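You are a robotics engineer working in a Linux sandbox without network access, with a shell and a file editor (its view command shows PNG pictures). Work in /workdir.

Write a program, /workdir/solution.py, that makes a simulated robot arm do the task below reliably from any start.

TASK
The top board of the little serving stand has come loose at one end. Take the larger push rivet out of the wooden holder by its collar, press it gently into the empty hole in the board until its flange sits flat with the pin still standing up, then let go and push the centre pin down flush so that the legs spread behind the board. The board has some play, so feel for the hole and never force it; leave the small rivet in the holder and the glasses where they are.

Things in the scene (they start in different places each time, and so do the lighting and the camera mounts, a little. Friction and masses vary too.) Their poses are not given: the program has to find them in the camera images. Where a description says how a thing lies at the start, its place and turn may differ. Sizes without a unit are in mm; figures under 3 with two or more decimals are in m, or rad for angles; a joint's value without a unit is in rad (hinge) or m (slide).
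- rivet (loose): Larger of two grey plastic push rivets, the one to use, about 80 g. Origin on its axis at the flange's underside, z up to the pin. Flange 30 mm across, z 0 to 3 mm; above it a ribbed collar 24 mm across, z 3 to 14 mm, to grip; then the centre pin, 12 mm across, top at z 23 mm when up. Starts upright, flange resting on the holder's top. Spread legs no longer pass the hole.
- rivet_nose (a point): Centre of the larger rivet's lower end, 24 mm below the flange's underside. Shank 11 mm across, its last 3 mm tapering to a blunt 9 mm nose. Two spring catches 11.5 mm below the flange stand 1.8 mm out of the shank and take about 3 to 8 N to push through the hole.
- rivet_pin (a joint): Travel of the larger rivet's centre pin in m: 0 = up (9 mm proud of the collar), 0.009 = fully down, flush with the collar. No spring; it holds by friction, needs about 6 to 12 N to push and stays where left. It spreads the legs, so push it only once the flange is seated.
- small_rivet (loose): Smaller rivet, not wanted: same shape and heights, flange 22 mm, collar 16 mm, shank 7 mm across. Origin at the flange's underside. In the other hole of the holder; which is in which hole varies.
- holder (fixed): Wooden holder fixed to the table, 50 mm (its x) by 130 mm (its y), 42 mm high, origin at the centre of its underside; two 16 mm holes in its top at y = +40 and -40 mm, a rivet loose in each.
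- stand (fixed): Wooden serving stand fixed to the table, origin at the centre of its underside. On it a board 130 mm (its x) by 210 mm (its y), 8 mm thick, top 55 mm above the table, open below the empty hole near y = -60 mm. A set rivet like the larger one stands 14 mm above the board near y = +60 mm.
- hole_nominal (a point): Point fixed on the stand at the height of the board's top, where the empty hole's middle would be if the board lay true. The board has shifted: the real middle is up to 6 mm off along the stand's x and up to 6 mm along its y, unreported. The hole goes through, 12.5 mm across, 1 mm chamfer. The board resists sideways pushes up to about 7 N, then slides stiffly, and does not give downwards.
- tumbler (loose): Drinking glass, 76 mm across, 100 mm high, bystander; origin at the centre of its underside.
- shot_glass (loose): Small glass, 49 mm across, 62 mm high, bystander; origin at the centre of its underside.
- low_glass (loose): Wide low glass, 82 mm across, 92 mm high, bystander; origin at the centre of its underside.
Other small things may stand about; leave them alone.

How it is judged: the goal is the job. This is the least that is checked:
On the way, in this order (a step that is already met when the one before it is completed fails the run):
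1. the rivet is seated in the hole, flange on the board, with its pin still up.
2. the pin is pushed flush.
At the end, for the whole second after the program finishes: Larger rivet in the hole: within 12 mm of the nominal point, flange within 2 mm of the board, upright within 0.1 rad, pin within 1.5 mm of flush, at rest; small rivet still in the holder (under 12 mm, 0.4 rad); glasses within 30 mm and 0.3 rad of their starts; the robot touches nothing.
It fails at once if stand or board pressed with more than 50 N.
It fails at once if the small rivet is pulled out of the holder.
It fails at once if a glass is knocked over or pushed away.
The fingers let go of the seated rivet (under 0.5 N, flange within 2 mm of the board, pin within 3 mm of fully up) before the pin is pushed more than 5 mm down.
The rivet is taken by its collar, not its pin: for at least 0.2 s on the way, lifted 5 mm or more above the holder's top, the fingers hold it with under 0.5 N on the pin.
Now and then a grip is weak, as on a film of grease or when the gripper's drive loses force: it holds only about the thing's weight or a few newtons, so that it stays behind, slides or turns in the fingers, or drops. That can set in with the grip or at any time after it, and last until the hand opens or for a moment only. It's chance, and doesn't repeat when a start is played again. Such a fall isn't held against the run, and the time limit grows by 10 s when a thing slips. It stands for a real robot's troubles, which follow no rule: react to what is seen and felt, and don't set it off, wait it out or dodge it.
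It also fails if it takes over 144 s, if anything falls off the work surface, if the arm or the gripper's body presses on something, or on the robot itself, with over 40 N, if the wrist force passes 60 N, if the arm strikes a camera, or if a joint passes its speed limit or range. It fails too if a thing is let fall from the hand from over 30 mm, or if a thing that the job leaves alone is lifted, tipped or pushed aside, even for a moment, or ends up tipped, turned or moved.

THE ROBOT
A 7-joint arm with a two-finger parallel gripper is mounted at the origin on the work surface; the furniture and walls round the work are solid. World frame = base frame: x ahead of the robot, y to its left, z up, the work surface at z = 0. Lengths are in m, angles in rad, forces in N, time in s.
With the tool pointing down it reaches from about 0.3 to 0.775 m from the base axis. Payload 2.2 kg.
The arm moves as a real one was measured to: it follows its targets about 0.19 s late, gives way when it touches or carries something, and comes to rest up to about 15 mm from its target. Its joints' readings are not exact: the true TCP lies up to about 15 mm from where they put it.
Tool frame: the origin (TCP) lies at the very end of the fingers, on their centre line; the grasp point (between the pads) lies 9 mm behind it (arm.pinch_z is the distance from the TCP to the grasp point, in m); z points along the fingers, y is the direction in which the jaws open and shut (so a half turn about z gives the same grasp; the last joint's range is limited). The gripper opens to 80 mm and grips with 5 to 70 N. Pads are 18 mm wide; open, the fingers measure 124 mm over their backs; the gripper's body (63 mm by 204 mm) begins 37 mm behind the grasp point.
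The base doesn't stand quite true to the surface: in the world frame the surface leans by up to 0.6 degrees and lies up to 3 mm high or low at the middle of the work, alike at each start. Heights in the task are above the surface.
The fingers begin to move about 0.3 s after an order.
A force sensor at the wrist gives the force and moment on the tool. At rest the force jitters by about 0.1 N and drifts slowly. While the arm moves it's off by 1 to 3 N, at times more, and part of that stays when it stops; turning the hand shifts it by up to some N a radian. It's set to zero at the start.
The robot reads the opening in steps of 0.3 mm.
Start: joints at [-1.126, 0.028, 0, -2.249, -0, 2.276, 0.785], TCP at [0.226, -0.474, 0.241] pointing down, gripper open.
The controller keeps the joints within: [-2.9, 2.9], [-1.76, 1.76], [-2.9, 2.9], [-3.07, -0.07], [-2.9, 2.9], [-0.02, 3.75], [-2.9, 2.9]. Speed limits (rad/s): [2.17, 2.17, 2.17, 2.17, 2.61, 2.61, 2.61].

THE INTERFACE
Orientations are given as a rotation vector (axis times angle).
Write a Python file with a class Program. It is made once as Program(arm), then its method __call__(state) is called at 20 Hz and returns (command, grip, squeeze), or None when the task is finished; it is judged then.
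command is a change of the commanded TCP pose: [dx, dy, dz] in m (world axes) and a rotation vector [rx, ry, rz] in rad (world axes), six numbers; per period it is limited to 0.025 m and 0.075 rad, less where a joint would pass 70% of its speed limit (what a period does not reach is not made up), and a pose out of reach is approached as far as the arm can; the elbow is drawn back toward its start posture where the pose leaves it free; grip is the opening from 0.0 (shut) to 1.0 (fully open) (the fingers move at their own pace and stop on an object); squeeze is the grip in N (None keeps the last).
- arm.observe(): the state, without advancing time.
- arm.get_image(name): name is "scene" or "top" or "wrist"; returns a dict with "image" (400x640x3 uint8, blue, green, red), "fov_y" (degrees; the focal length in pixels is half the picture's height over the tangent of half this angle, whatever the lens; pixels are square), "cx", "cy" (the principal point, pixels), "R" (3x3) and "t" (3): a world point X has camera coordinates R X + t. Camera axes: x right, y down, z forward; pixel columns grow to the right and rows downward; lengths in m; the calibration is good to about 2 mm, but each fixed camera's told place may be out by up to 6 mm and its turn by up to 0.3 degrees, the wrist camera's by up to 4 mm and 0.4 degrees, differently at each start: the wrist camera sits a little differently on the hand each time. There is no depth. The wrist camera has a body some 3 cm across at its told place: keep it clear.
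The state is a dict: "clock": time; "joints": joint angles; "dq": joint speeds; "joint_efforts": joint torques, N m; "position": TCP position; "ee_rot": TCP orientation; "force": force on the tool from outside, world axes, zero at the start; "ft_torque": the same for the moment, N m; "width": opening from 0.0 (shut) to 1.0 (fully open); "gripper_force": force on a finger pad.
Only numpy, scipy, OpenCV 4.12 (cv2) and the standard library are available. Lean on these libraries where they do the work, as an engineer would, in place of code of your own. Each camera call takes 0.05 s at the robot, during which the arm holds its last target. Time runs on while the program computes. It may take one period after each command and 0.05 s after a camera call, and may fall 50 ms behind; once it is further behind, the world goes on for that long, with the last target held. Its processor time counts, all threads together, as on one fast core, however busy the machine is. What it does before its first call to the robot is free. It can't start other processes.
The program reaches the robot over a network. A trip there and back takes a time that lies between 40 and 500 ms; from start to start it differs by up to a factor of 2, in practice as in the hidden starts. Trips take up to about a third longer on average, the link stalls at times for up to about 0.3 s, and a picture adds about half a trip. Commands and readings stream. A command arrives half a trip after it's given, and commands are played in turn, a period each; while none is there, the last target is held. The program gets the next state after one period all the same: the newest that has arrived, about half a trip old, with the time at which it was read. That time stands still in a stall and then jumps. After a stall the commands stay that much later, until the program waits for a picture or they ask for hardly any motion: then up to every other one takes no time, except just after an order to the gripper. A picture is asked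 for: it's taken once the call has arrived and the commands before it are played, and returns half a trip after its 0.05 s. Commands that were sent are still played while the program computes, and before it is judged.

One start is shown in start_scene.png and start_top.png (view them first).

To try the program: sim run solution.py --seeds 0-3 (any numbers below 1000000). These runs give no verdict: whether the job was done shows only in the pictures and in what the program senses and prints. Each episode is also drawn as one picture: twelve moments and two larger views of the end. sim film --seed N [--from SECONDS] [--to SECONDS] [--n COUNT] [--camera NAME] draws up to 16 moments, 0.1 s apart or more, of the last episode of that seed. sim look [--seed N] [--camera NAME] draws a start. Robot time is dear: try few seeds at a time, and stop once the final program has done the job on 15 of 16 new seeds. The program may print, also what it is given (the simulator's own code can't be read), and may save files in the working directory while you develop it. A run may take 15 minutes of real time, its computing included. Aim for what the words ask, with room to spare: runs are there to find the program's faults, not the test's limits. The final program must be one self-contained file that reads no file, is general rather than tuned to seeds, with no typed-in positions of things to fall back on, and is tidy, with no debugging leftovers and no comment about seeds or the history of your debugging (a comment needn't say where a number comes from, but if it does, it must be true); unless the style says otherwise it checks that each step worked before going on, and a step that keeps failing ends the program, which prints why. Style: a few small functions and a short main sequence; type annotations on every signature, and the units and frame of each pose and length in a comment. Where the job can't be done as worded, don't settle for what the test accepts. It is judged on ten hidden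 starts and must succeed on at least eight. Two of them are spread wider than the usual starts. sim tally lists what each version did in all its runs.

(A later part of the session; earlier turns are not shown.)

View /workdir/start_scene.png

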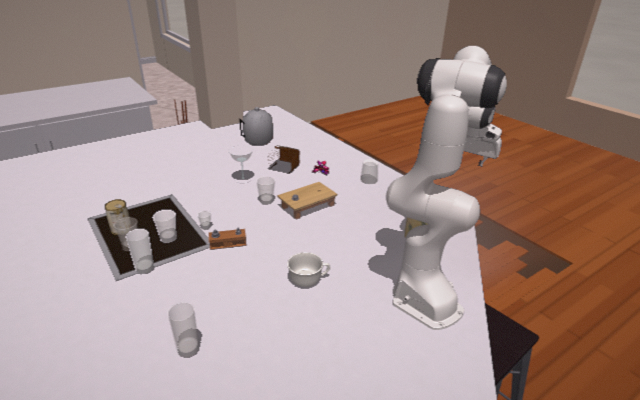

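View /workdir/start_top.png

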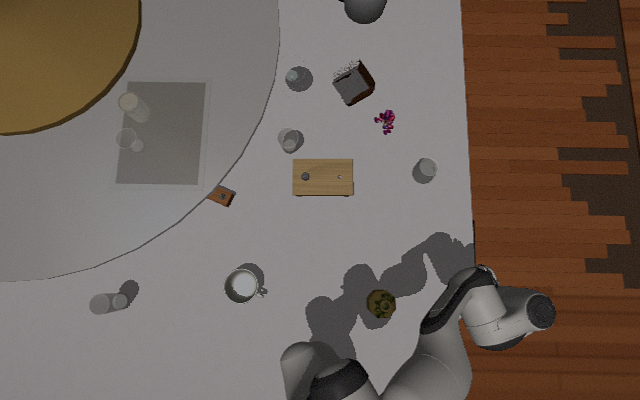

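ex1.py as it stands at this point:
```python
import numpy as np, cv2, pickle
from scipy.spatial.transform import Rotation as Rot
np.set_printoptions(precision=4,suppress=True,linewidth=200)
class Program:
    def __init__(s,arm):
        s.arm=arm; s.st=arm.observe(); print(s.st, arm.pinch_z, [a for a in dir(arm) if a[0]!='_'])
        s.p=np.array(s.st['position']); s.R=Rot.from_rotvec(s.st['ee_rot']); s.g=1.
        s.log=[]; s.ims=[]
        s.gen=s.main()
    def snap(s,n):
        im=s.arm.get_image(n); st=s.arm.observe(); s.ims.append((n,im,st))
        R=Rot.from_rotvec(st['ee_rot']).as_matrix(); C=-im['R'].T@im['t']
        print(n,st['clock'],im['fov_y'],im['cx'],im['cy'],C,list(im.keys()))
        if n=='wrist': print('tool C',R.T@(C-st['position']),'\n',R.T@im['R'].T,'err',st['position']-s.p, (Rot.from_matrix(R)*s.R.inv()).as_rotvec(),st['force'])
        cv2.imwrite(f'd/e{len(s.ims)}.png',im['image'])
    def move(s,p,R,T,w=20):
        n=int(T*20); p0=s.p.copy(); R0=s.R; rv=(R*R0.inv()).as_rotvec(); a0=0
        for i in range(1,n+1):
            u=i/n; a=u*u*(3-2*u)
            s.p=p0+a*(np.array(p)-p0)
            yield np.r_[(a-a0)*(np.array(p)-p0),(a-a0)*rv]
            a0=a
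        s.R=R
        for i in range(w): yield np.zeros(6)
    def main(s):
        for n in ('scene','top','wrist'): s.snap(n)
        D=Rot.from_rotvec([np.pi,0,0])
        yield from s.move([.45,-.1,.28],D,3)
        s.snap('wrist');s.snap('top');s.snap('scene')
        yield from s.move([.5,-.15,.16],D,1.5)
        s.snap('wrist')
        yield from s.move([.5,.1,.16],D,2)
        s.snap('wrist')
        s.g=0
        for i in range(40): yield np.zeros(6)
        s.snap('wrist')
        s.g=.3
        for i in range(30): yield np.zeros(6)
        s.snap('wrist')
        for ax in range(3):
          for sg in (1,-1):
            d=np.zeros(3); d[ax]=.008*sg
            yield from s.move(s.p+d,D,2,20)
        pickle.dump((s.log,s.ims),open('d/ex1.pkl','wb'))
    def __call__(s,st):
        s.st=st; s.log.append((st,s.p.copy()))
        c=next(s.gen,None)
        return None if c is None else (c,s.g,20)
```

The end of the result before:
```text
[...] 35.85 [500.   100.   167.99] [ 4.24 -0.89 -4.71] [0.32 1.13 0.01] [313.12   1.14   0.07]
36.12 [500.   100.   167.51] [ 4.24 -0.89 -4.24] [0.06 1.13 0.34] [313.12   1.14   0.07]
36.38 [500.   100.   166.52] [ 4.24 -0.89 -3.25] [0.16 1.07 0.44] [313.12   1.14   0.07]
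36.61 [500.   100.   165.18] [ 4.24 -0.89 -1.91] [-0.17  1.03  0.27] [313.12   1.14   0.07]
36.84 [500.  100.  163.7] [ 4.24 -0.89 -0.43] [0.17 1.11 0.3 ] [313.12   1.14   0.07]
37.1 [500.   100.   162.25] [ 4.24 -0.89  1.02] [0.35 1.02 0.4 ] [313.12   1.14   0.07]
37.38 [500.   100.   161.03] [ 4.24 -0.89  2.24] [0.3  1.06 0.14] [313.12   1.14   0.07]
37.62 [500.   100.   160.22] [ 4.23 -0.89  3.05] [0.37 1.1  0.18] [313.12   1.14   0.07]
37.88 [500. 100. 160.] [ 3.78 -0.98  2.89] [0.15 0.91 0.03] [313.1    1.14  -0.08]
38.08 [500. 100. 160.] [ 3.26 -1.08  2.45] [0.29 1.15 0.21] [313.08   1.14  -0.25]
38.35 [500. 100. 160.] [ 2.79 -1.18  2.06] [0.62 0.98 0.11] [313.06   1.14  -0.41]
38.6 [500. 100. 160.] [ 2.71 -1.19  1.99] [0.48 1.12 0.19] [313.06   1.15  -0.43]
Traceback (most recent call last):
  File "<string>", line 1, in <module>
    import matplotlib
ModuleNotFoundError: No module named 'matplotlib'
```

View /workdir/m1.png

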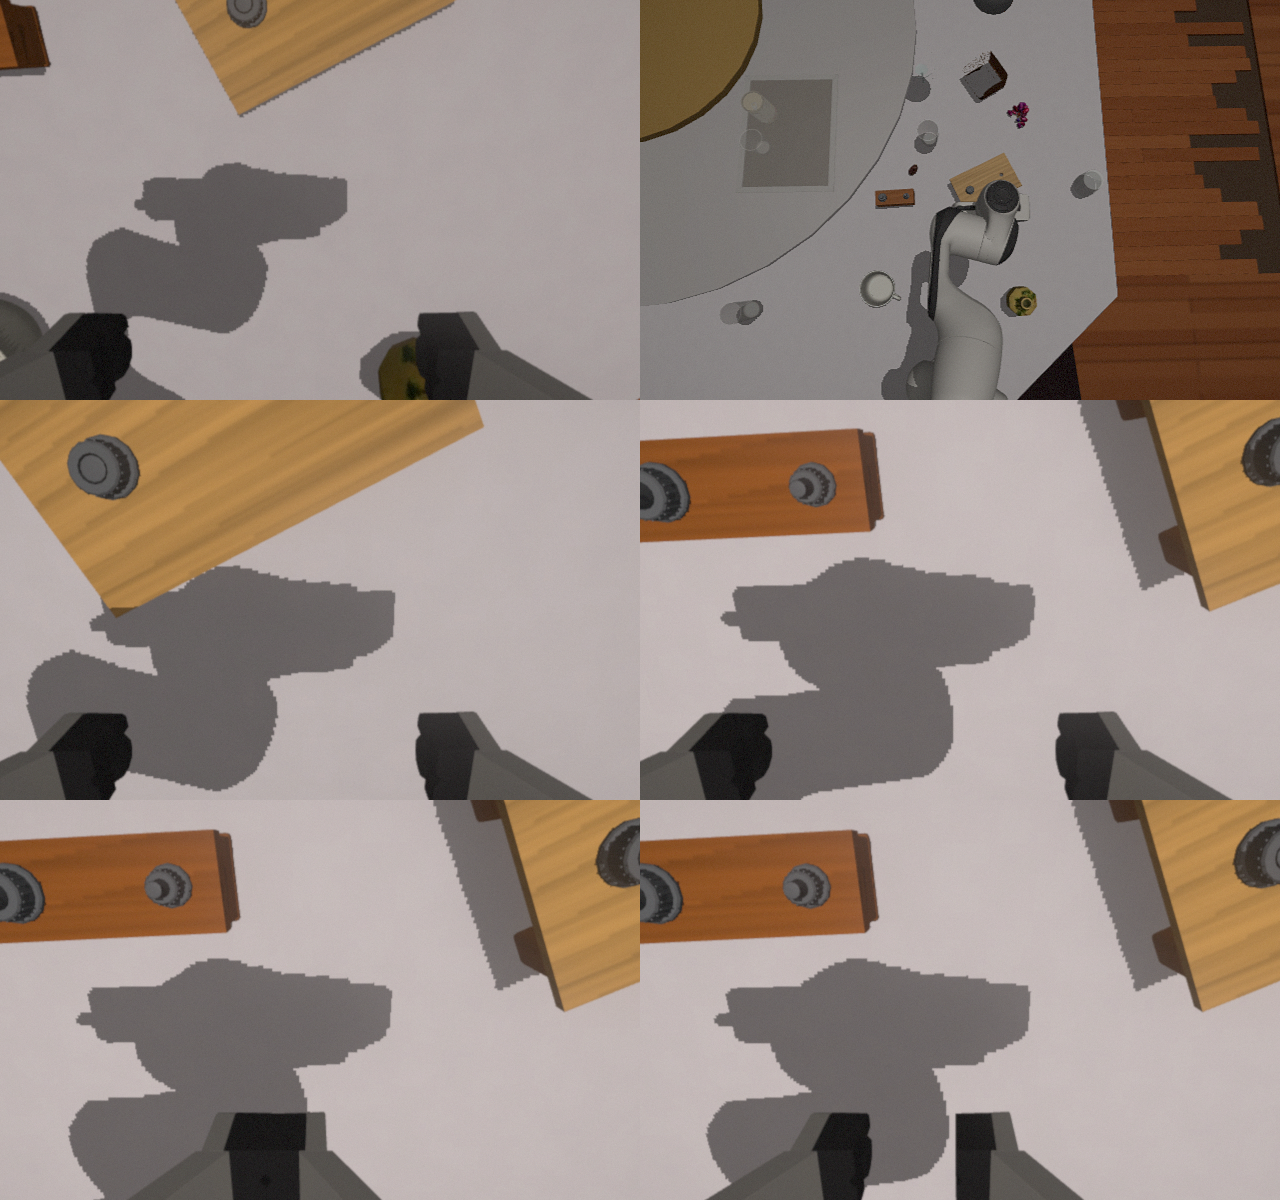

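```bash
cd /workdir; cat > t1.py <<'E'
import cv2,numpy as np,pickle
log,ims=pickle.load(open('d/ex1.pkl','rb'))
np.set_printoptions(precision=4,suppress=True,linewidth=200)
def bp(im,u,v,z):
    f=200/np.tan(np.radians(im['fov_y'])/2);C=-im['R'].T@im['t'];d=im['R'].T@[(u-im['cx'])/f,(v-im['cy'])/f,1]
    return C+d*(z-C[2])/d[2]
print('top: hole',bp(ims[1][1],361,174,.055),'set',bp(ims[1][1],330,190,.065),'riv',bp(ims[1][1],243,198,.05),bp(ims[1][1],266,197,.05))
print('wr set',bp(ims[6][1],93,67,.069),'small',bp(ims[8][1],155,88,.065),'big',bp(ims[8][1],-8,99,.065))
for i in (6,7):
    im=ims[i][1]['image']; s=cv2.cvtColor(im,cv2.COLOR_BGR2HSV)
    print([s[v,u] for u,v in((250,50),(100,90),(600,150),(100,65),(400,300),(235,80))])
im=ims[6][1]['image'].astype(float); c=im[...,2]-im[...,0]
pts=[]
for u in range(270,475,5):
    col=c[:,u]; v=np.where(col>55)[0].max(); a=col[v-4:v+6]; pts.append((u,v-4+((a-a[-1])/(a[0]-a[-1])).sum()))
pts=np.array(pts); print(np.round(pts[:,1]-np.polyval(np.polyfit(*pts.T,1),pts[:,0]),2))
cv2.imwrite('m1.png',np.vstack([np.hstack([cv2.resize(ims[7][1]['image'][30:150,100:260],None,fx=4,fy=4,interpolation=cv2.INTER_CUBIC),cv2.resize(ims[6][1]['image'][0:120,20:180],None,fx=4,fy=4,interpolation=cv2.INTER_CUBIC)]),cv2.resize(ims[9][1]['image'][280:400,120:440],None,fx=4,fy=4,interpolation=cv2.INTER_CUBIC)]))
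E
python3 t1.py
```

View /workdir/m1.png

```text
top: hole [ 0.6123 -0.1516  0.055 ] set [ 0.5571 -0.0452  0.065 ] riv [0.5385 0.2467 0.05  ] [0.5404 0.1696 0.05  ]
wr set [ 0.5663 -0.0571  0.069 ] small [0.5564 0.1617 0.065 ] big [0.551  0.2367 0.065 ]
[array([ 17, 149, 171], dtype=uint8), array([30,  6, 92], dtype=uint8), array([  0,  15, 186], dtype=uint8), array([20,  8, 94], dtype=uint8), array([  7,  18, 187], dtype=uint8), array([ 17, 148, 176], dtype=uint8)]
[array([  5,  16, 194], dtype=uint8), array([ 13, 181, 141], dtype=uint8), array([ 17, 145, 172], dtype=uint8), array([ 13, 184, 136], dtype=uint8), array([  5,  16, 197], dtype=uint8), array([ 10, 117,  83], dtype=uint8)]
[-0.02  0.04  0.2  -0.11  0.12 -0.22 -0.04  0.03  0.04 -0.02 -0.04  0.16 -0.   -0.07 -0.23  0.16 -0.1   0.11  0.09 -0.4  -0.06  0.13  0.22 -0.12 -0.12 -0.09  0.27  0.16 -0.13 -0.27  0.04  0.11  0.47
  0.04 -0.06 -0.22 -0.06  0.14 -0.02 -0.12 -0.01]
```

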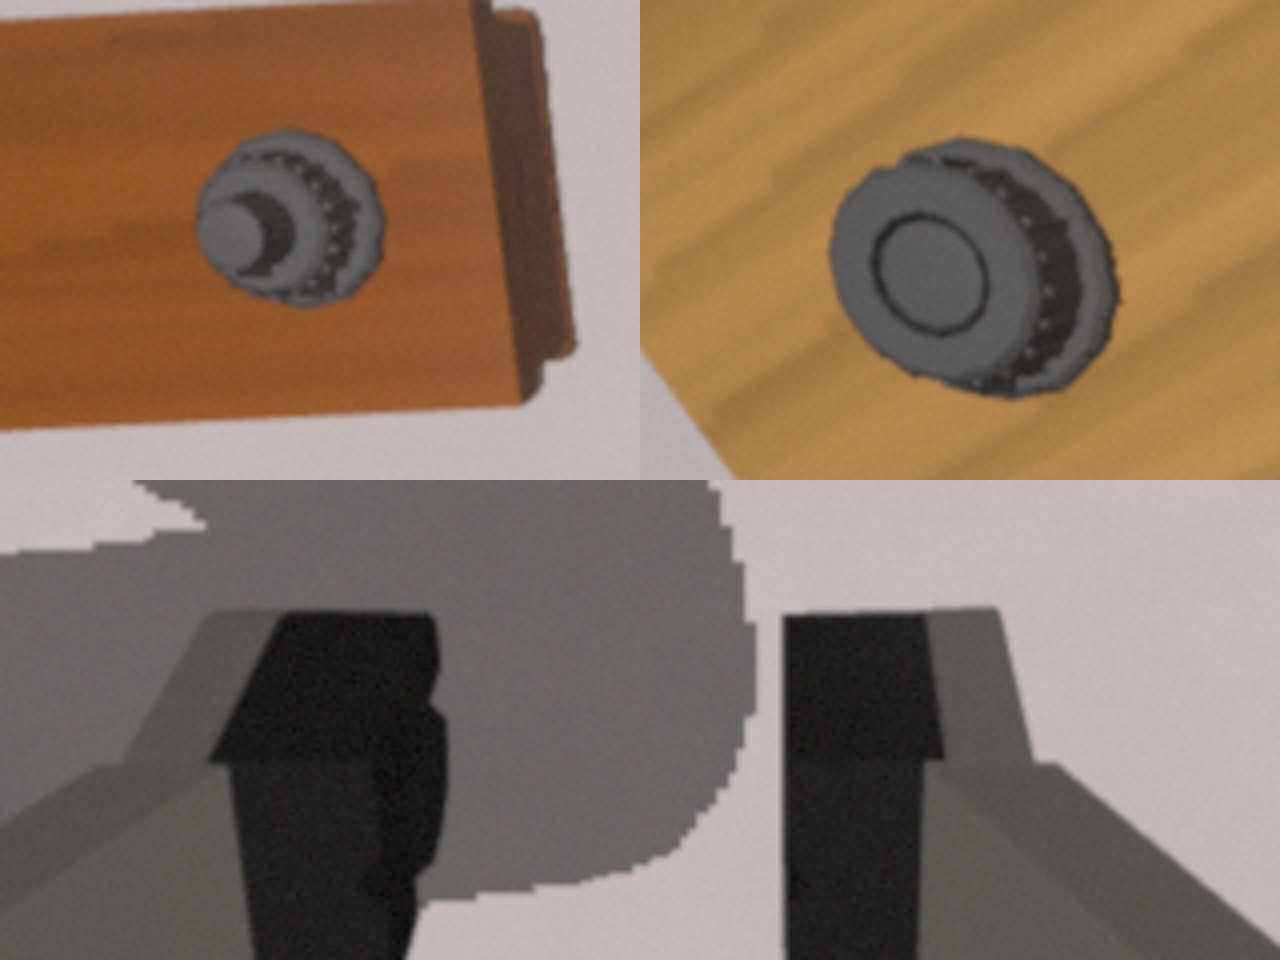

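```bash
cd /workdir; mkdir -p looks; for s in $(seq 10 39); do for c in scene top; do f=$(sim look --seed $s --camera $c | awk '{print $2}'); mv $f looks/${c}_$s.png; done; done; python3 -c "
import cv2,numpy as np
for c,(y0,y1,x0,x1) in (('top',(80,280,190,470)),('scene',(120,290,150,430))):
    im=[cv2.putText(cv2.imread(f'looks/{c}_{s}.png')[y0:y1,x0:x1].copy(),str(s),(2,15),0,.5,(0,0,255)) for s in range(10,40)]
    cv2.imwrite(f'm_{c}.png',np.vstack([np.hstack(im[5*i:5*i+5]) for i in range(6)]))
"
```

View /workdir/m_top.png

View /workdir/m_scene.png

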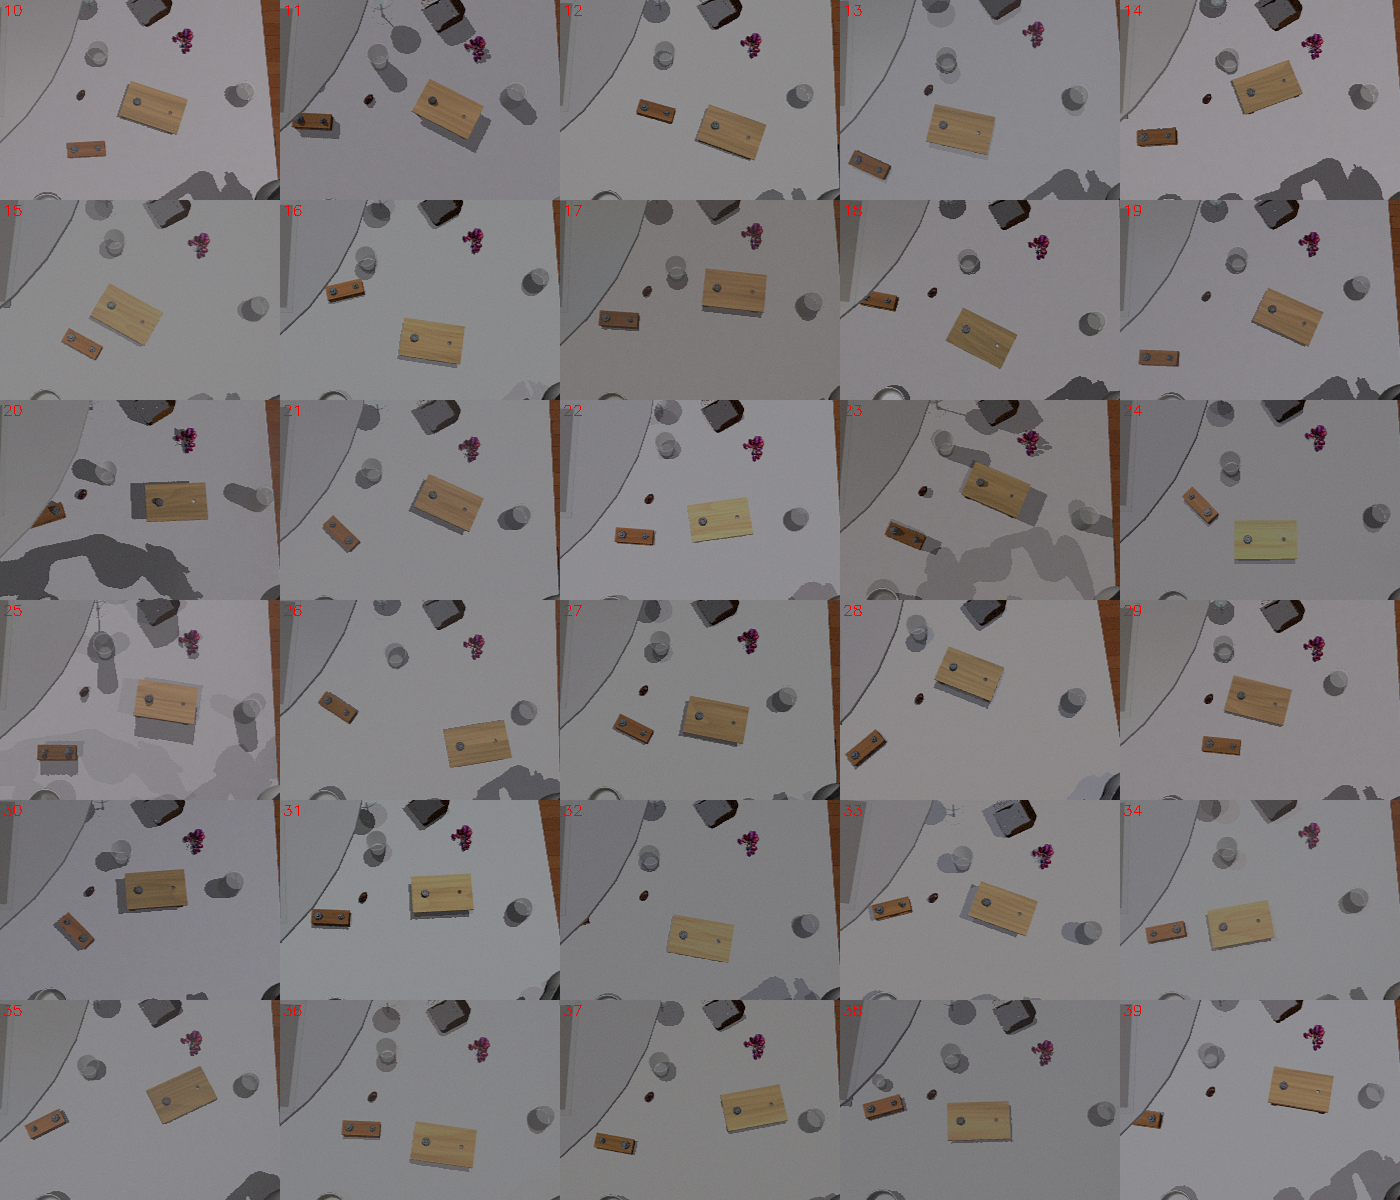

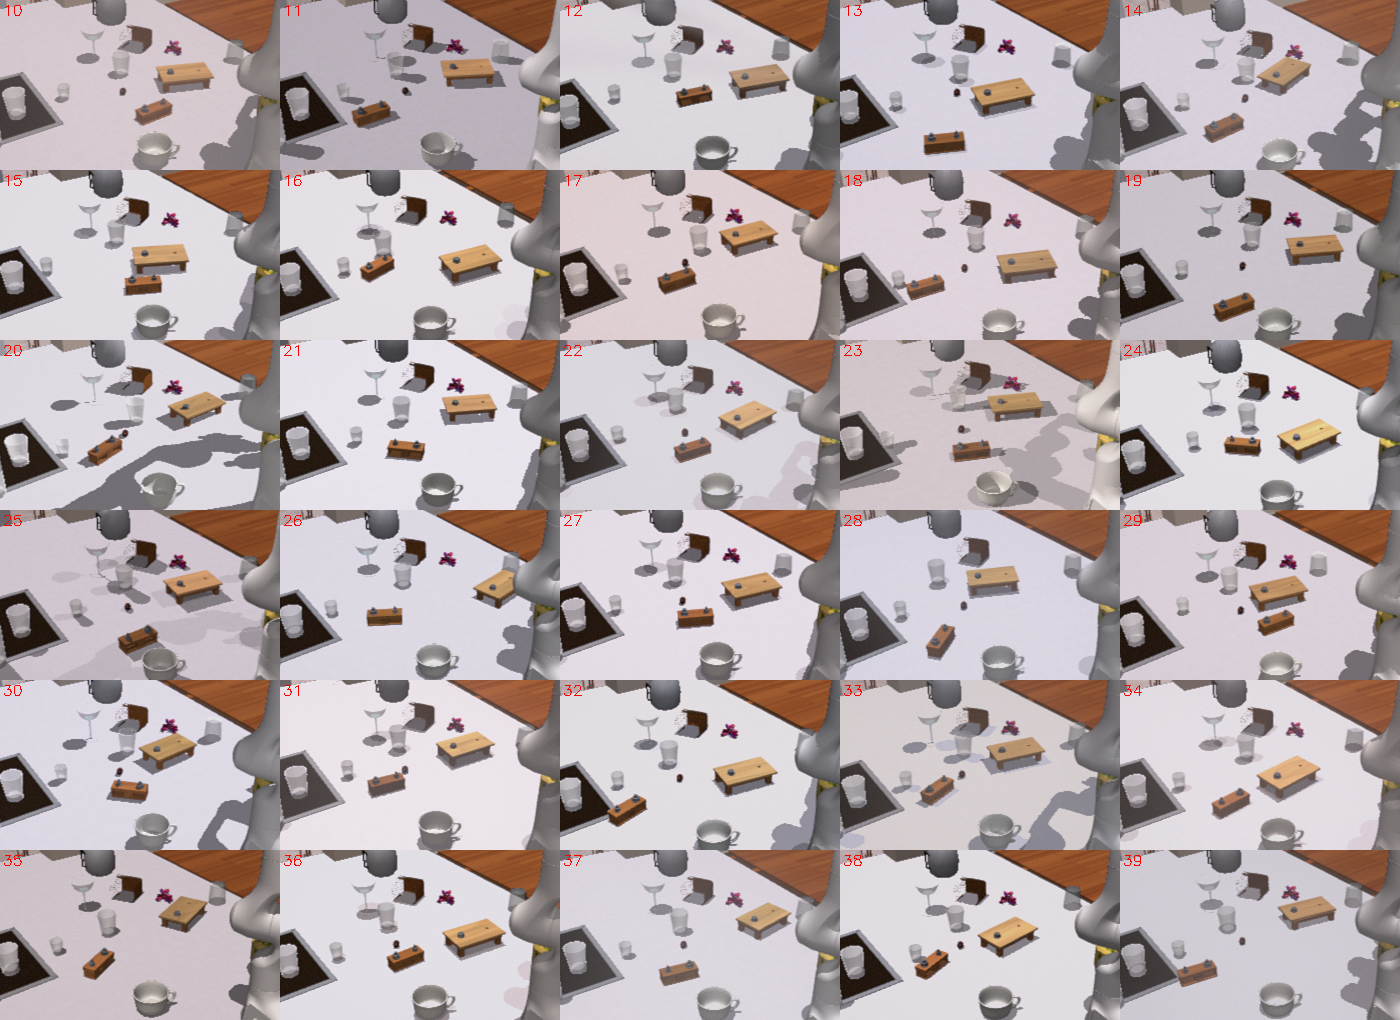

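```bash
cd /workdir; python3 - <<'E'
s=open('ex1.py').read()
a=s.index('    def main(s):'); b=s.index('    def __call__')
new='''    def ring(s,per,amp,ramp,n):
        prev=np.zeros(6)
        for i in range(1,n+1):
            w=2*np.pi*i/per; a=min(1,1.5*(1-i/n))
            cur=a*np.array([amp*np.sin(w),amp*np.cos(w),amp*np.sin(w+2),ramp*np.cos(w),ramp*np.sin(w),ramp*np.sin(w)])
            yield cur-prev; prev=cur
        for i in range(16): yield np.zeros(6)
    def servo(s,p,T,k=1.0):
        for i in range(int(T*20)):
            e=np.array(p)-s.st['position']; d=np.clip(k*e*.05,-.0004,.0004); s.p=s.p+d
            yield np.r_[d,0,0,0]
    def rep(s,t): print(t,round(s.st['clock'],2),(s.st['position']-s.p)*1e3,(Rot.from_rotvec(s.st['ee_rot'])*s.R.inv()).as_rotvec())
    def main(s):
        D=Rot.from_rotvec([np.pi,0,0])
        s.g=.55
        yield from s.move([.58,-.11,.24],D,3)
        s.snap('wrist')
        yield from s.move([.621,-.163,.13],D,1.5)
        s.snap('wrist')
        for per,amp,ramp in ((4,.008,0),(4,.008,.02),(6,.006,0),(6,.006,.015),(10,.006,.015)):
            yield from s.move([.621,-.163,.16],D,.6,0)
            yield from s.move([.621,-.163,.13],D,.6,18)
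            s.rep('before')
            yield from s.ring(per,amp,ramp,30)
            s.rep(('after',per,amp,ramp))
        yield from s.move([.621,-.163,.10],D,1)
        s.snap('wrist')
        yield from s.move([.621,-.163,.18],D,1,0)
        yield from s.move([.52,.2,.18],D,2)
        s.snap('wrist')
        yield from s.move([.556,.241,.1],D,1.5,14)
        yield from s.servo([.556,.241,.1],4)
        s.snap('wrist')
        yield from s.move(s.p+[0,0,-.025],D,1)
        s.snap('wrist')
        pickle.dump((s.log,s.ims),open('d/ex2.pkl','wb'))
'''
open('ex2.py','w').write((s[:a]+new+s[b:]).replace("if n=='wrist': print","if 0: print"))
E
sim run ex2.py --seeds 1 | tail -22;  python3 -c "
import cv2,numpy as np,pickle
im=[cv2.imread(f'd/e{i}.png') for i in range(1,7)]
cv2.imwrite('m1.png',np.vstack([np.hstack(im[2*i:2*i+2]) for i in range(3)]))
log,ims=pickle.load(open('d/ex2.pkl','rb'))
np.set_printoptions(precision=2,suppress=True,linewidth=200)
for st,p in log[-140::4]: print(round(st['clock'],2),p*1e3,(st['position'])*1e3,st['force'],st['ee_rot']*100)
"
```

View /workdir/m1.png

```text
seed 1: ran (48.98 s)
  peaks (forces smoothed over 0.04 s; joint_speed as a share of its limit): {'wrist_N': 1.15, 'joint_speed': 0.19}
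  printed:
    {'clock': 0.0, 'joints': array([-1.126 ,  0.0267,  0.0001, -2.2481,  0.    ,  2.2765,  0.7854]), 'dq': array([-0.0025,  0.0002,  0.0031,  0.002 ,  0.0017,  0.0019,  0.0016]), 'joint_efforts': array([ -0.2643, -28.8563,  -0.2055,  20.6831,   0.4822,   2.2101,  -0.0338]), 'position': array([ 0.2261, -0.4742,  0.242 ]), 'ee_rot': array([ 2.656 , -1.6762,  0.0022]), 'force': array([0., 0., 0.]), 'ft_torque': array([ 0.0028, -0.0065,  0.0019]), 'gripper_force': 0.0, 'width': 0.9994285714285716} 0.0088 ['PlanningError', 'get_image', 'observe', 'pinch_z']
    wrist 4.5833 54.08108051594095 314.81103988378425 197.91066237833726 [ 0.6481 -0.1186  0.3324] ['image', 'fov_y', 'cx', 'cy', 'R', 't']
    wrist 7.8917 54.08108051594095 314.81103988378425 197.91066237833726 [ 0.6873 -0.171   0.2232] ['image', 'fov_y', 'cx', 'cy', 'R', 't']
    before 10.0 [-1.9758 -0.8525  1.5322] [-0.0092  0.0165 -0.0051]
    ('after', 4, 0.008, 0) 12.31 [-0.8942 -1.0357  0.1966] [-0.0093  0.0142 -0.004 ]
    before 14.41 [-1.8531 -0.8779  1.5171] [-0.0089  0.0166 -0.0051]
    ('after', 4, 0.008, 0.02) 16.67 [ 0.9311 -1.0472 -0.5203] [-0.0075  0.0037 -0.0034]
    before 18.77 [-1.8105 -0.4091  1.5669] [-0.0039  0.0185 -0.0035]
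    ('after', 6, 0.006, 0) 21.11 [-1.0966 -0.512   0.4443] [-0.0073  0.0176 -0.0024]
    before 23.21 [-1.7095 -0.3692  1.5979] [-0.0069  0.0192 -0.0024]
    ('after', 6, 0.006, 0.015) 25.48 [ 0.6141 -0.7798 -0.2389] [-0.0076  0.0081 -0.0044]
    before 27.6 [-1.7646 -0.2111  1.7735] [-0.0047  0.0202 -0.0045]
    ('after', 10, 0.006, 0.015) 29.9 [ 1.0529 -0.6812 -0.7653] [-0.0066  0.0081 -0.0055]
    wrist 32.6917 54.08108051594095 314.81103988378425 197.91066237833726 [ 0.6914 -0.1715  0.1931] ['image', 'fov_y', 'cx', 'cy', 'R', 't']
    wrist 37.4917 54.08108051594095 314.81103988378425 197.91066237833726 [0.5956 0.1912 0.2672] ['image', 'fov_y', 'cx', 'cy', 'R', 't']
    wrist 44.6 54.08108051594095 314.81103988378425 197.91066237833726 [0.629  0.2349 0.1901] ['image', 'fov_y', 'cx', 'cy', 'R', 't']
    wrist 47.4083 54.08108051594095 314.81103988378425 197.91066237833726 [0.6273 0.2342 0.1662] ['image', 'fov_y', 'cx', 'cy', 'R', 't']
seed 1 drawn, picture: /workdir/pics/film_2_1.png
1 run
38.73 [553.33 237.96 105.93] [524.64 206.8  163.68] [0.26 0.94 0.58] [-313.95   -0.85    2.78]
38.92 [555.88 240.87 100.26] [528.8  213.66 149.57] [ 0.23  0.94 -0.18] [-313.72   -0.72    2.93]
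39.12 [556. 241. 100.] [535.5  221.94 133.68] [0.45 1.13 0.18] [-313.53   -0.58    3.22]
39.3 [556. 241. 100.] [541.32 228.53 120.64] [0.03 1.2  0.17] [-313.45   -0.49    3.5 ]
39.55 [556. 241. 100.] [547.88 235.36 106.78] [0.52 1.21 0.34] [-313.5    -0.5     3.79]
39.73 [556.3  241.2   99.84] [550.45 237.34 102.42] [ 0.52  1.24 -0.19] [-313.63   -0.58    3.88]
39.85 [557.3  241.9   99.42] [551.42 237.55 102.01] [ 0.36  1.11 -0.21] [-313.71   -0.59    3.73]
40.14 [558.11 242.61  98.96] [552.2  237.39 102.45] [ 0.34  1.04 -0.05] [-313.9    -0.62    3.4 ]
40.34 [558.87 243.34  98.47] [552.24 237.27 102.4 ] [0.28 1.02 0.14] [-314.05   -0.68    3.31]
40.54 [559.6  244.08  97.98] [552.65 237.38 102.62] [ 0.24  1.23 -0.1 ] [314.13   0.76  -3.11]
40.75 [560.21 244.78  97.45] [553.56 237.92 102.53] [0.27 1.04 0.13] [314.05   0.87  -2.88]
40.92 [560.64 245.35  96.98] [554.28 238.42 102.06] [0.54 1.2  0.09] [313.98   0.96  -2.77]
41.13 [560.91 245.81  96.62] [555.23 239.1  101.42] [0.58 1.04 0.26] [313.89   1.09  -2.63]
41.34 [561.   246.14  96.38] [556.09 239.78 100.86] [0.66 1.   0.45] [313.82   1.22  -2.49]
41.54 [560.93 246.34  96.25] [556.76 240.35 100.31] [0.14 1.05 0.52] [313.75   1.34  -2.4 ]
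41.74 [560.74 246.44  96.22] [557.26 240.81  99.81] [0.25 0.79 0.36] [313.68   1.44  -2.33]
41.94 [560.46 246.45  96.29] [557.58 241.15  99.44] [0.26 1.24 0.16] [313.6    1.54  -2.28]
42.16 [560.13 246.4   96.42] [557.71 241.38  99.19] [0.37 0.85 0.17] [313.53   1.62  -2.24]
42.35 [559.79 246.32  96.59] [557.68 241.46  99.09] [0.29 0.94 0.41] [313.46   1.69  -2.21]
42.55 [559.46 246.23  96.77] [557.65 241.52  99.08] [0.55 1.05 0.25] [313.4    1.74  -2.17]
42.76 [559.13 246.12  96.96] [557.63 241.54  99.06] [0.37 0.79 0.35] [313.34   1.79  -2.13]
42.87 [558.81 246.01  97.15] [557.62 241.55  99.05] [0.17 0.91 0.01] [313.31   1.81  -2.12]
43.12 [558.48 245.9   97.34] [557.62 241.55  99.04] [0.18 0.83 0.24] [313.24   1.85  -2.08]
43.34 [558.16 245.79  97.53] [557.62 241.53  99.03] [0.2  1.17 0.21] [313.19   1.87  -2.05]
43.52 [557.83 245.69  97.72] [557.63 241.52  99.03] [0.18 0.8  0.21] [313.16   1.89  -2.02]
44.65 [557.59 245.61  97.69] [557.55 241.67  99.01] [0.35 0.96 0.23] [313.11   1.77  -2.  ]
44.83 [557.59 245.61  93.96] [557.56 241.66  99.01] [0.2  0.89 0.25] [313.11   1.77  -2.  ]
45.03 [557.59 245.61  87.24] [557.55 241.65  99.  ] [0.24 0.94 0.1 ] [313.11   1.76  -2.  ]
45.25 [557.59 245.61  79.91] [557.56 241.66  99.01] [0.33 0.82 0.28] [313.11   1.76  -2.  ]
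45.46 [557.59 245.61  74.39] [557.47 241.6   98.74] [0.3  1.11 0.29] [313.09   1.73  -2.06]
45.64 [557.59 245.61  72.87] [556.88 241.39  95.4 ] [ 0.72  0.84 -0.03] [313.     1.7   -2.41]
45.85 [557.59 245.61  72.87] [556.46 241.27  87.59] [0.16 1.01 0.05] [313.01   1.68  -2.51]
46.05 [557.59 245.61  72.87] [555.94 241.05  80.07] [0.32 1.14 0.16] [313.     1.67  -2.64]
46.24 [557.59 245.61  72.87] [555.55 240.87  75.94] [ 0.29  0.91 -0.03] [312.98   1.64  -2.75]
46.45 [557.59 245.61  72.87] [555.5  240.87  75.42] [0.03 0.81 0.39] [312.98   1.6   -2.76]
```

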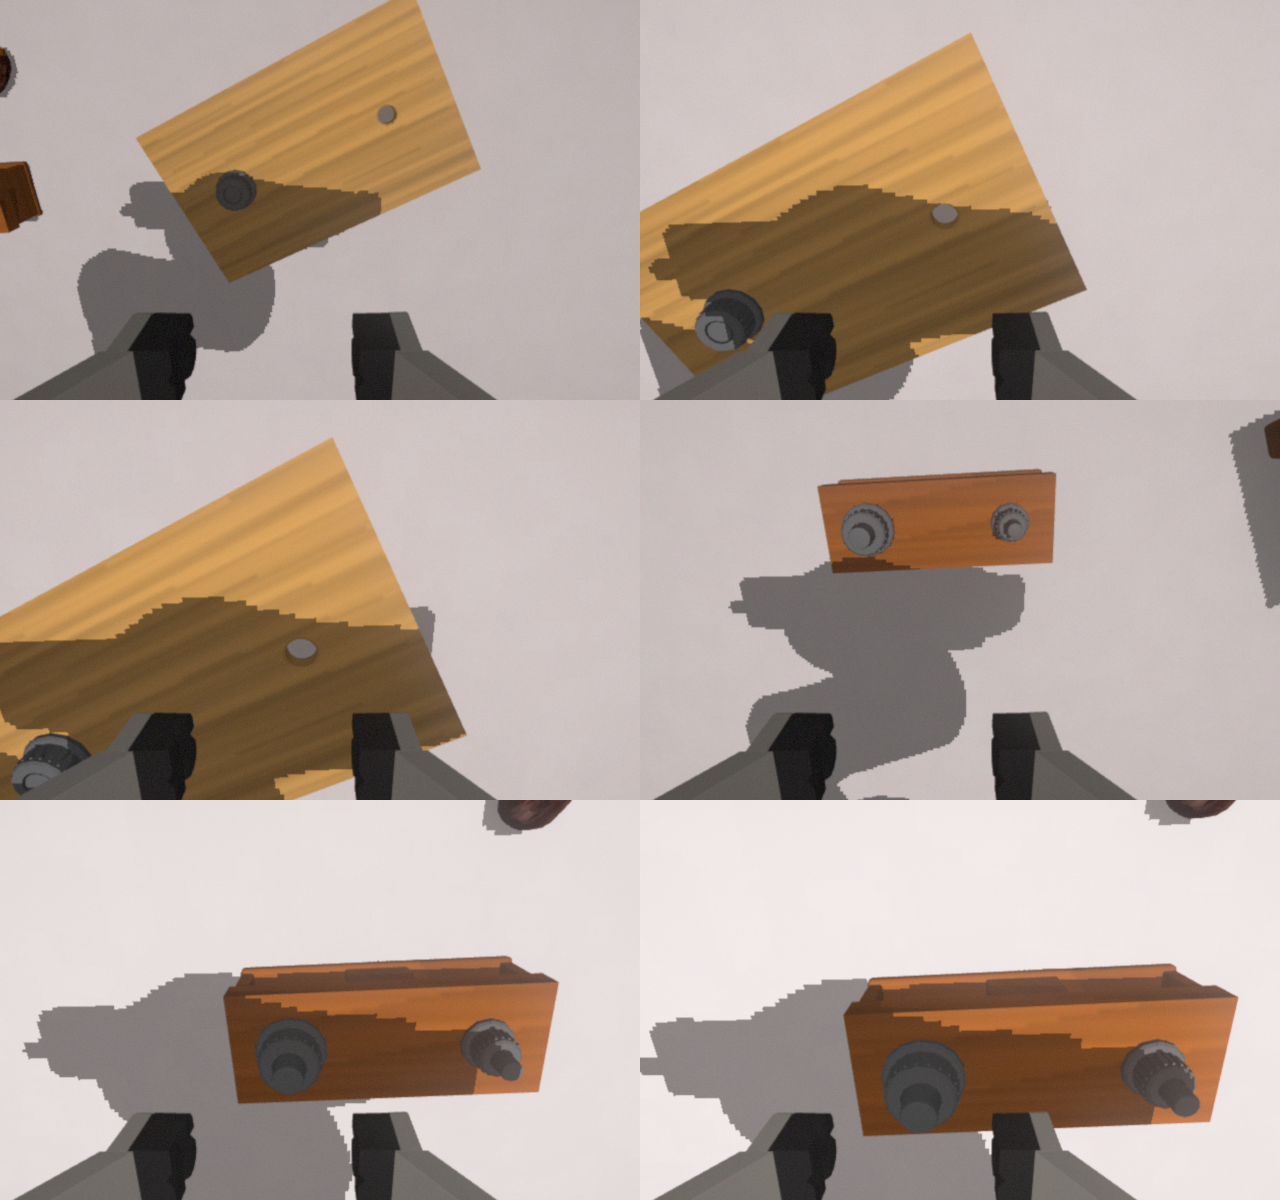

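```bash
cd /workdir; cat > t2.py <<'E'
import cv2,numpy as np,pickle
from scipy.optimize import least_squares
from scipy.ndimage import map_coordinates
from scipy.spatial.transform import Rotation as Rot
np.set_printoptions(precision=2,suppress=True,linewidth=200)
log,ims=pickle.load(open('d/ex2.pkl','rb'))
def rays(im,px):
    f=200/np.tan(np.radians(im['fov_y'])/2)
    d=np.c_[(px-[im['cx'],im['cy']])/f,np.ones(len(px))]@im['R']
    return -im['R'].T@im['t'],d
def at(C,d,z): return C[:2]+d[:,:2]*((z-C[2])/d[:,2:])
def edges(img):
    f=cv2.GaussianBlur(img.astype(np.float32),(0,0),.8); w=f[...,2]-f[...,0]
    m=(w/(f.sum(2)+20)>.13).astype(np.uint8)
    cs,_=cv2.findContours(m,cv2.RETR_LIST,cv2.CHAIN_APPROX_NONE)
    p=np.vstack([c[:,0] for c in cs if len(c)>20]).astype(float)
    ms=cv2.GaussianBlur(m.astype(np.float32),(0,0),2); gy,gx=np.gradient(ms)
    i=p.astype(int); n=np.c_[gx[i[:,1],i[:,0]],gy[i[:,1],i[:,0]]]; n/=np.linalg.norm(n,axis=1,keepdims=True)+1e-9
    s=np.arange(-4,3.1,.5); q=p[:,None]+s[:,None]*n[:,None]
    g=np.diff(map_coordinates(w,[q[...,1],q[...,0]],order=1,mode='nearest'),axis=1)
    g=np.maximum(g-.4*g.max(1,keepdims=True),0)+1e-9
    return p+n*((g@(s[1:]-.25))/g.sum(1))[:,None]
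def seg(a,b):
    e=b-a; t=np.clip(-(a*e).sum(1)/((e*e).sum(1)+1e-12),0,1); return np.linalg.norm(a+t[:,None]*e,axis=1)
def rivet(C,d,x,pin=.023,k=0):
    return np.min([seg(at(C,d,x[2]+a)-x[:2],at(C,d,x[2]+b)-x[:2])-r for r,a,b in((.015-k,0,.003),(.012-k,.003,.014),(.006,.014,pin))],0)
def hole(C,d,x): return np.max([np.linalg.norm(at(C,d,x[2]+z)-x[:2],axis=1)-.00625 for z in(-.001,-.008)],0)
def plate(sz):
  def f(C,d,x):
    Rm=Rot.from_euler('zxy',x[3:]).as_matrix(); q=np.abs(at((C-x[:3])@Rm,d@Rm,0))-np.array(sz)/2; return q.max(1)
  return f
def fit(im,model,x0,px=None):
    px=edges(im['image']); C,d=rays(im,px); x=np.array(x0,float)
    for gate in(.005,.002,.0007):
        k=np.abs(model(C,d,x))<gate
        x=least_squares(lambda x:model(C,d[k],x)*1e3,x,loss='cauchy',f_scale=gate*300,x_scale=1e-3).x
    r=model(C,d[k],x); print('   n',k.sum(),'rms',(r.std()*1e3).round(3),x[:3]*1e3,np.degrees(x[3:]))
    return x,px[k],r
if __name__=='__main__':
  def g(i,u,v,z): C,d=rays(ims[i][1],np.array([[u,v]])); return np.r_[at(C,d,z)[0],z]
  for i,u,v in((0,387,114),(1,305,214),(2,301,249)):
    print(i,ims[i][2]['position']*1e3); x0=g(i,u,v,.041); x0[2]+=.004;fit(ims[i][1],hole,x0)
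  for i in range(3):
    x,p,r=fit(ims[i][1],plate((.13,.21)),np.r_[g(0,309,122,.045),.46,0,0]); 
    if i==0: print(r[::12]*1e3)
  fit(ims[0][1],lambda C,d,x:rivet(C,d,x,.014),g(0,236,190,.045))
  for i,u,v in((3,228,129),(4,291,252),(5,284,279)):
    print(i,ims[i][2]['position']*1e3); x,p,r=fit(ims[i][1],rivet,g(i,u,v,.033))
    fit(ims[i][1],lambda C,d,x:rivet(C,d,x,k=.0002),x)
    print(r[::4]*1e3)
    fit(ims[i][1],plate((.05,.13)),np.r_[x+[0,-.04,0],.05,0,0])
E
python3 t2.py
```

```text
0 [ 579.77 -110.29  239.05]
   n 47 rms 0.198 [ 621.56 -166.52   77.9 ] []
1 [ 615.9  -162.94  132.18]
   n 64 rms 0.133 [ 619.5  -167.12   58.57] []
2 [ 619.43 -162.94  102.61]
   n 71 rms 0.075 [ 618.79 -166.07   56.89] []
   n 537 rms 0.277 [ 679.05 -139.2   208.34] [37.24 58.31 54.71]
[-0.52 -0.04  0.38  0.39  0.29  0.17  0.06 -0.06 -0.19 -0.31 -0.43 -0.47 -0.1   0.02  0.01  0.01 -0.   -0.    0.01  0.01  0.01 -0.    0.   -0.    0.01  0.02  0.01  0.02  0.01  0.   -0.01 -0.01  0.02
  0.07 -0.08  0.35  0.09  0.01 -0.51  0.1  -0.36 -0.05 -0.79 -0.87 -0.02]
   n 1474 rms 0.0 [ 791.26 -237.58  219.49] [25.61  1.78  0.89]
   n 1578 rms 0.0 [ 796.23 -236.65  188.34] [26.4  -0.97  3.2 ]
   n 116 rms 0.129 [564.73 -60.17  47.93] []
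3 [523.07 199.57 177.11]
   n 152 rms 0.147 [554.05 241.9   39.77] []
   n 152 rms 0.145 [554.59 241.24  42.69] []
[ 0.18  0.03 -0.11  0.06  0.08 -0.15  0.07 -0.12  0.25 -0.   -0.13  0.07  0.03 -0.03  0.27 -0.03  0.06 -0.12 -0.22 -0.38 -0.01 -0.11  0.13  0.05 -0.04  0.15 -0.06  0.08  0.15  0.05  0.13 -0.23 -0.29
  0.01 -0.18  0.01  0.18 -0.08]
   n 424 rms 0.095 [557.21 200.91  44.81] [ 3.16 -0.77 -1.13]
4 [557.55 241.67  99.01]
   n 213 rms 0.153 [552.69 242.71  41.26] []
   n 213 rms 0.147 [553.65 242.61  43.08] []
[ 0.02  0.1  -0.17 -0.15  0.    0.18 -0.14 -0.17  0.16  0.05 -0.06  0.09  0.17 -0.01 -0.01  0.11  0.12 -0.15 -0.18  0.07 -0.02  0.2   0.11  0.   -0.07 -0.1  -0.23 -0.11  0.17  0.32  0.31 -0.01 -0.26
 -0.17  0.08 -0.12  0.17  0.06  0.21  0.2  -0.13 -0.23 -0.15  0.17  0.11  0.03  0.01  0.22  0.04 -0.07  0.13 -0.07 -0.12 -0.04]
   n 536 rms 0.064 [556.86 202.52  45.15] [ 3.31 -0.61 -1.36]
5 [555.5  240.92  75.42]
   n 245 rms 0.195 [552.24 243.41  41.68] []
   n 247 rms 0.181 [553.14 243.31  43.1 ] []
[ 0.77  0.43  0.29  0.22 -0.19 -0.02 -0.22 -0.13  0.09 -0.08  0.44  0.29 -0.1  -0.25 -0.26 -0.12  0.12  0.07  0.02  0.01  0.14  0.23 -0.02 -0.07  0.23 -0.01 -0.16 -0.11  0.04  0.1  -0.12 -0.2  -0.13
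  0.07  0.05 -0.19 -0.08  0.08  0.12 -0.08  0.01  0.26  0.14 -0.    0.02  0.09  0.22 -0.09 -0.22 -0.2   0.17  0.36 -0.04  0.18  0.02 -0.1  -0.19 -0.13 -0.29  0.19  0.19  0.77]
   n 541 rms 0.096 [556.54 203.16  45.14] [ 3.33 -0.49 -1.35]
```

```bash
cd /workdir; sed -i 's/x=least_squares(lambda x:model(C,d\[k\],x)\*1e3,/r0=np.linalg.norm(x[:3]-C); x=least_squares(lambda x:model(C,d[k],x)*1e3*r0\/np.linalg.norm(x[:3]-C),/; s/g(0,309,122,.045)/g(0,309,122,.055)/; s/,.041); x0\[2\]+=.004/,.051); x0[2]+=.004/; s/k=.0002/k=.0003/' t2.py; python3 t2.py | cut -c1-200;  python3 -c "
import cv2,numpy as np
z=lambda f,x,y,w,h,k:cv2.resize(cv2.imread(f)[y:y+h,x:x+w],None,fx=k,fy=k,interpolation=cv2.INTER_CUBIC)
cv2.imwrite('m1.png',np.vstack([np.hstack([z('d/e1.png',362,90,50,50,8),z('d/e3.png',276,225,50,50,8),z('d/e6.png',235,235,100,100,4)]),np.hstack([z('d/e6.png',125,300,100,50,6),z('d/e6.png',330,300,100,50,6)])]))"
```

View /workdir/m1.png

```text
0 [ 579.77 -110.29  239.05]
   n 47 rms 0.198 [ 621.53 -166.59   77.56] []
1 [ 615.9  -162.94  132.18]
   n 64 rms 0.133 [ 619.46 -167.11   58.5 ] []
2 [ 619.43 -162.94  102.61]
   n 71 rms 0.075 [ 618.78 -166.07   56.85] []
   n 1280 rms 0.0 [543.26 -53.62 337.4 ] [26.37  4.6  -0.1 ]
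[ 0.  0.  0.  0.  0.  0.  0.  0.  0.  0.  0.  0.  0.  0.  0.  0.  0.  0.  0.  0.  0.  0.  0.  0.  0.  0.  0.  0.  0.  0.  0.  0.  0.  0.  0.  0.  0.  0.  0.  0.  0.  0.  0.  0.  0.  0.  0.  0.  0.
  0.  0.  0.  0.  0.  0.  0.  0.  0.  0.  0.  0.  0.  0.  0.  0.  0.  0.  0.  0.  0.  0.  0.  0.  0.  0.  0.  0.  0.  0.  0.  0.  0.  0.  0.  0.  0.  0.  0.  0.  0.  0.  0.  0.  0.  0.  0.  0.  0.
  0.  0.  0.  0.  0.  0. -0. -0. -0.]
   n 45 rms 0.388 [ 598.53 -120.62   42.29] [19.31  7.31 -3.49]
   n 1578 rms 0.0 [ 692.9  -200.3    73.01] [34.96 53.84 70.14]
   n 116 rms 0.129 [564.72 -60.16  47.91] []
3 [523.07 199.57 177.11]
   n 152 rms 0.147 [554.04 241.9   39.75] []
   n 152 rms 0.143 [554.85 240.91  44.13] []
[ 0.18  0.04 -0.11  0.07  0.09 -0.15  0.08 -0.11  0.25 -0.   -0.12  0.07  0.03 -0.03  0.27 -0.03  0.06 -0.12 -0.22 -0.38 -0.   -0.11  0.13  0.05 -0.04  0.15 -0.06  0.08  0.15  0.05  0.13 -0.23 -0.29
  0.01 -0.18  0.01  0.18 -0.07]
   n 424 rms 0.095 [557.21 200.91  44.81] [ 3.16 -0.77 -1.13]
4 [557.55 241.67  99.01]
   n 213 rms 0.153 [552.68 242.71  41.25] []
   n 213 rms 0.144 [554.1  242.56  43.91] []
[ 0.02  0.1  -0.17 -0.15  0.    0.18 -0.14 -0.17  0.16  0.05 -0.06  0.09  0.17 -0.   -0.01  0.12  0.12 -0.15 -0.18  0.07 -0.02  0.21  0.12  0.   -0.07 -0.1  -0.23 -0.11  0.17  0.32  0.32 -0.01 -0.26
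 -0.17  0.09 -0.12  0.18  0.07  0.21  0.2  -0.13 -0.23 -0.15  0.17  0.11  0.03  0.01  0.22  0.04 -0.07  0.13 -0.07 -0.12 -0.04]
   n 536 rms 0.064 [556.86 202.52  45.15] [ 3.32 -0.61 -1.36]
5 [555.5  240.92  75.42]
   n 245 rms 0.195 [552.23 243.42  41.66] []
   n 249 rms 0.188 [553.55 243.25  43.72] []
[ 0.78  0.44  0.3   0.22 -0.19 -0.01 -0.22 -0.13  0.09 -0.07  0.44  0.29 -0.1  -0.25 -0.26 -0.12  0.13  0.07  0.03  0.01  0.14  0.23 -0.02 -0.07  0.23 -0.01 -0.16 -0.11  0.04  0.1  -0.11 -0.2  -0.13
  0.07  0.06 -0.19 -0.08  0.08  0.12 -0.08  0.01  0.27  0.14 -0.    0.02  0.09  0.22 -0.09 -0.21 -0.2   0.17  0.36 -0.04  0.19  0.02 -0.1  -0.18 -0.13 -0.29  0.19  0.19  0.77]
   n 540 rms 0.086 [556.54 203.16  45.13] [ 3.34 -0.5  -1.35]
```

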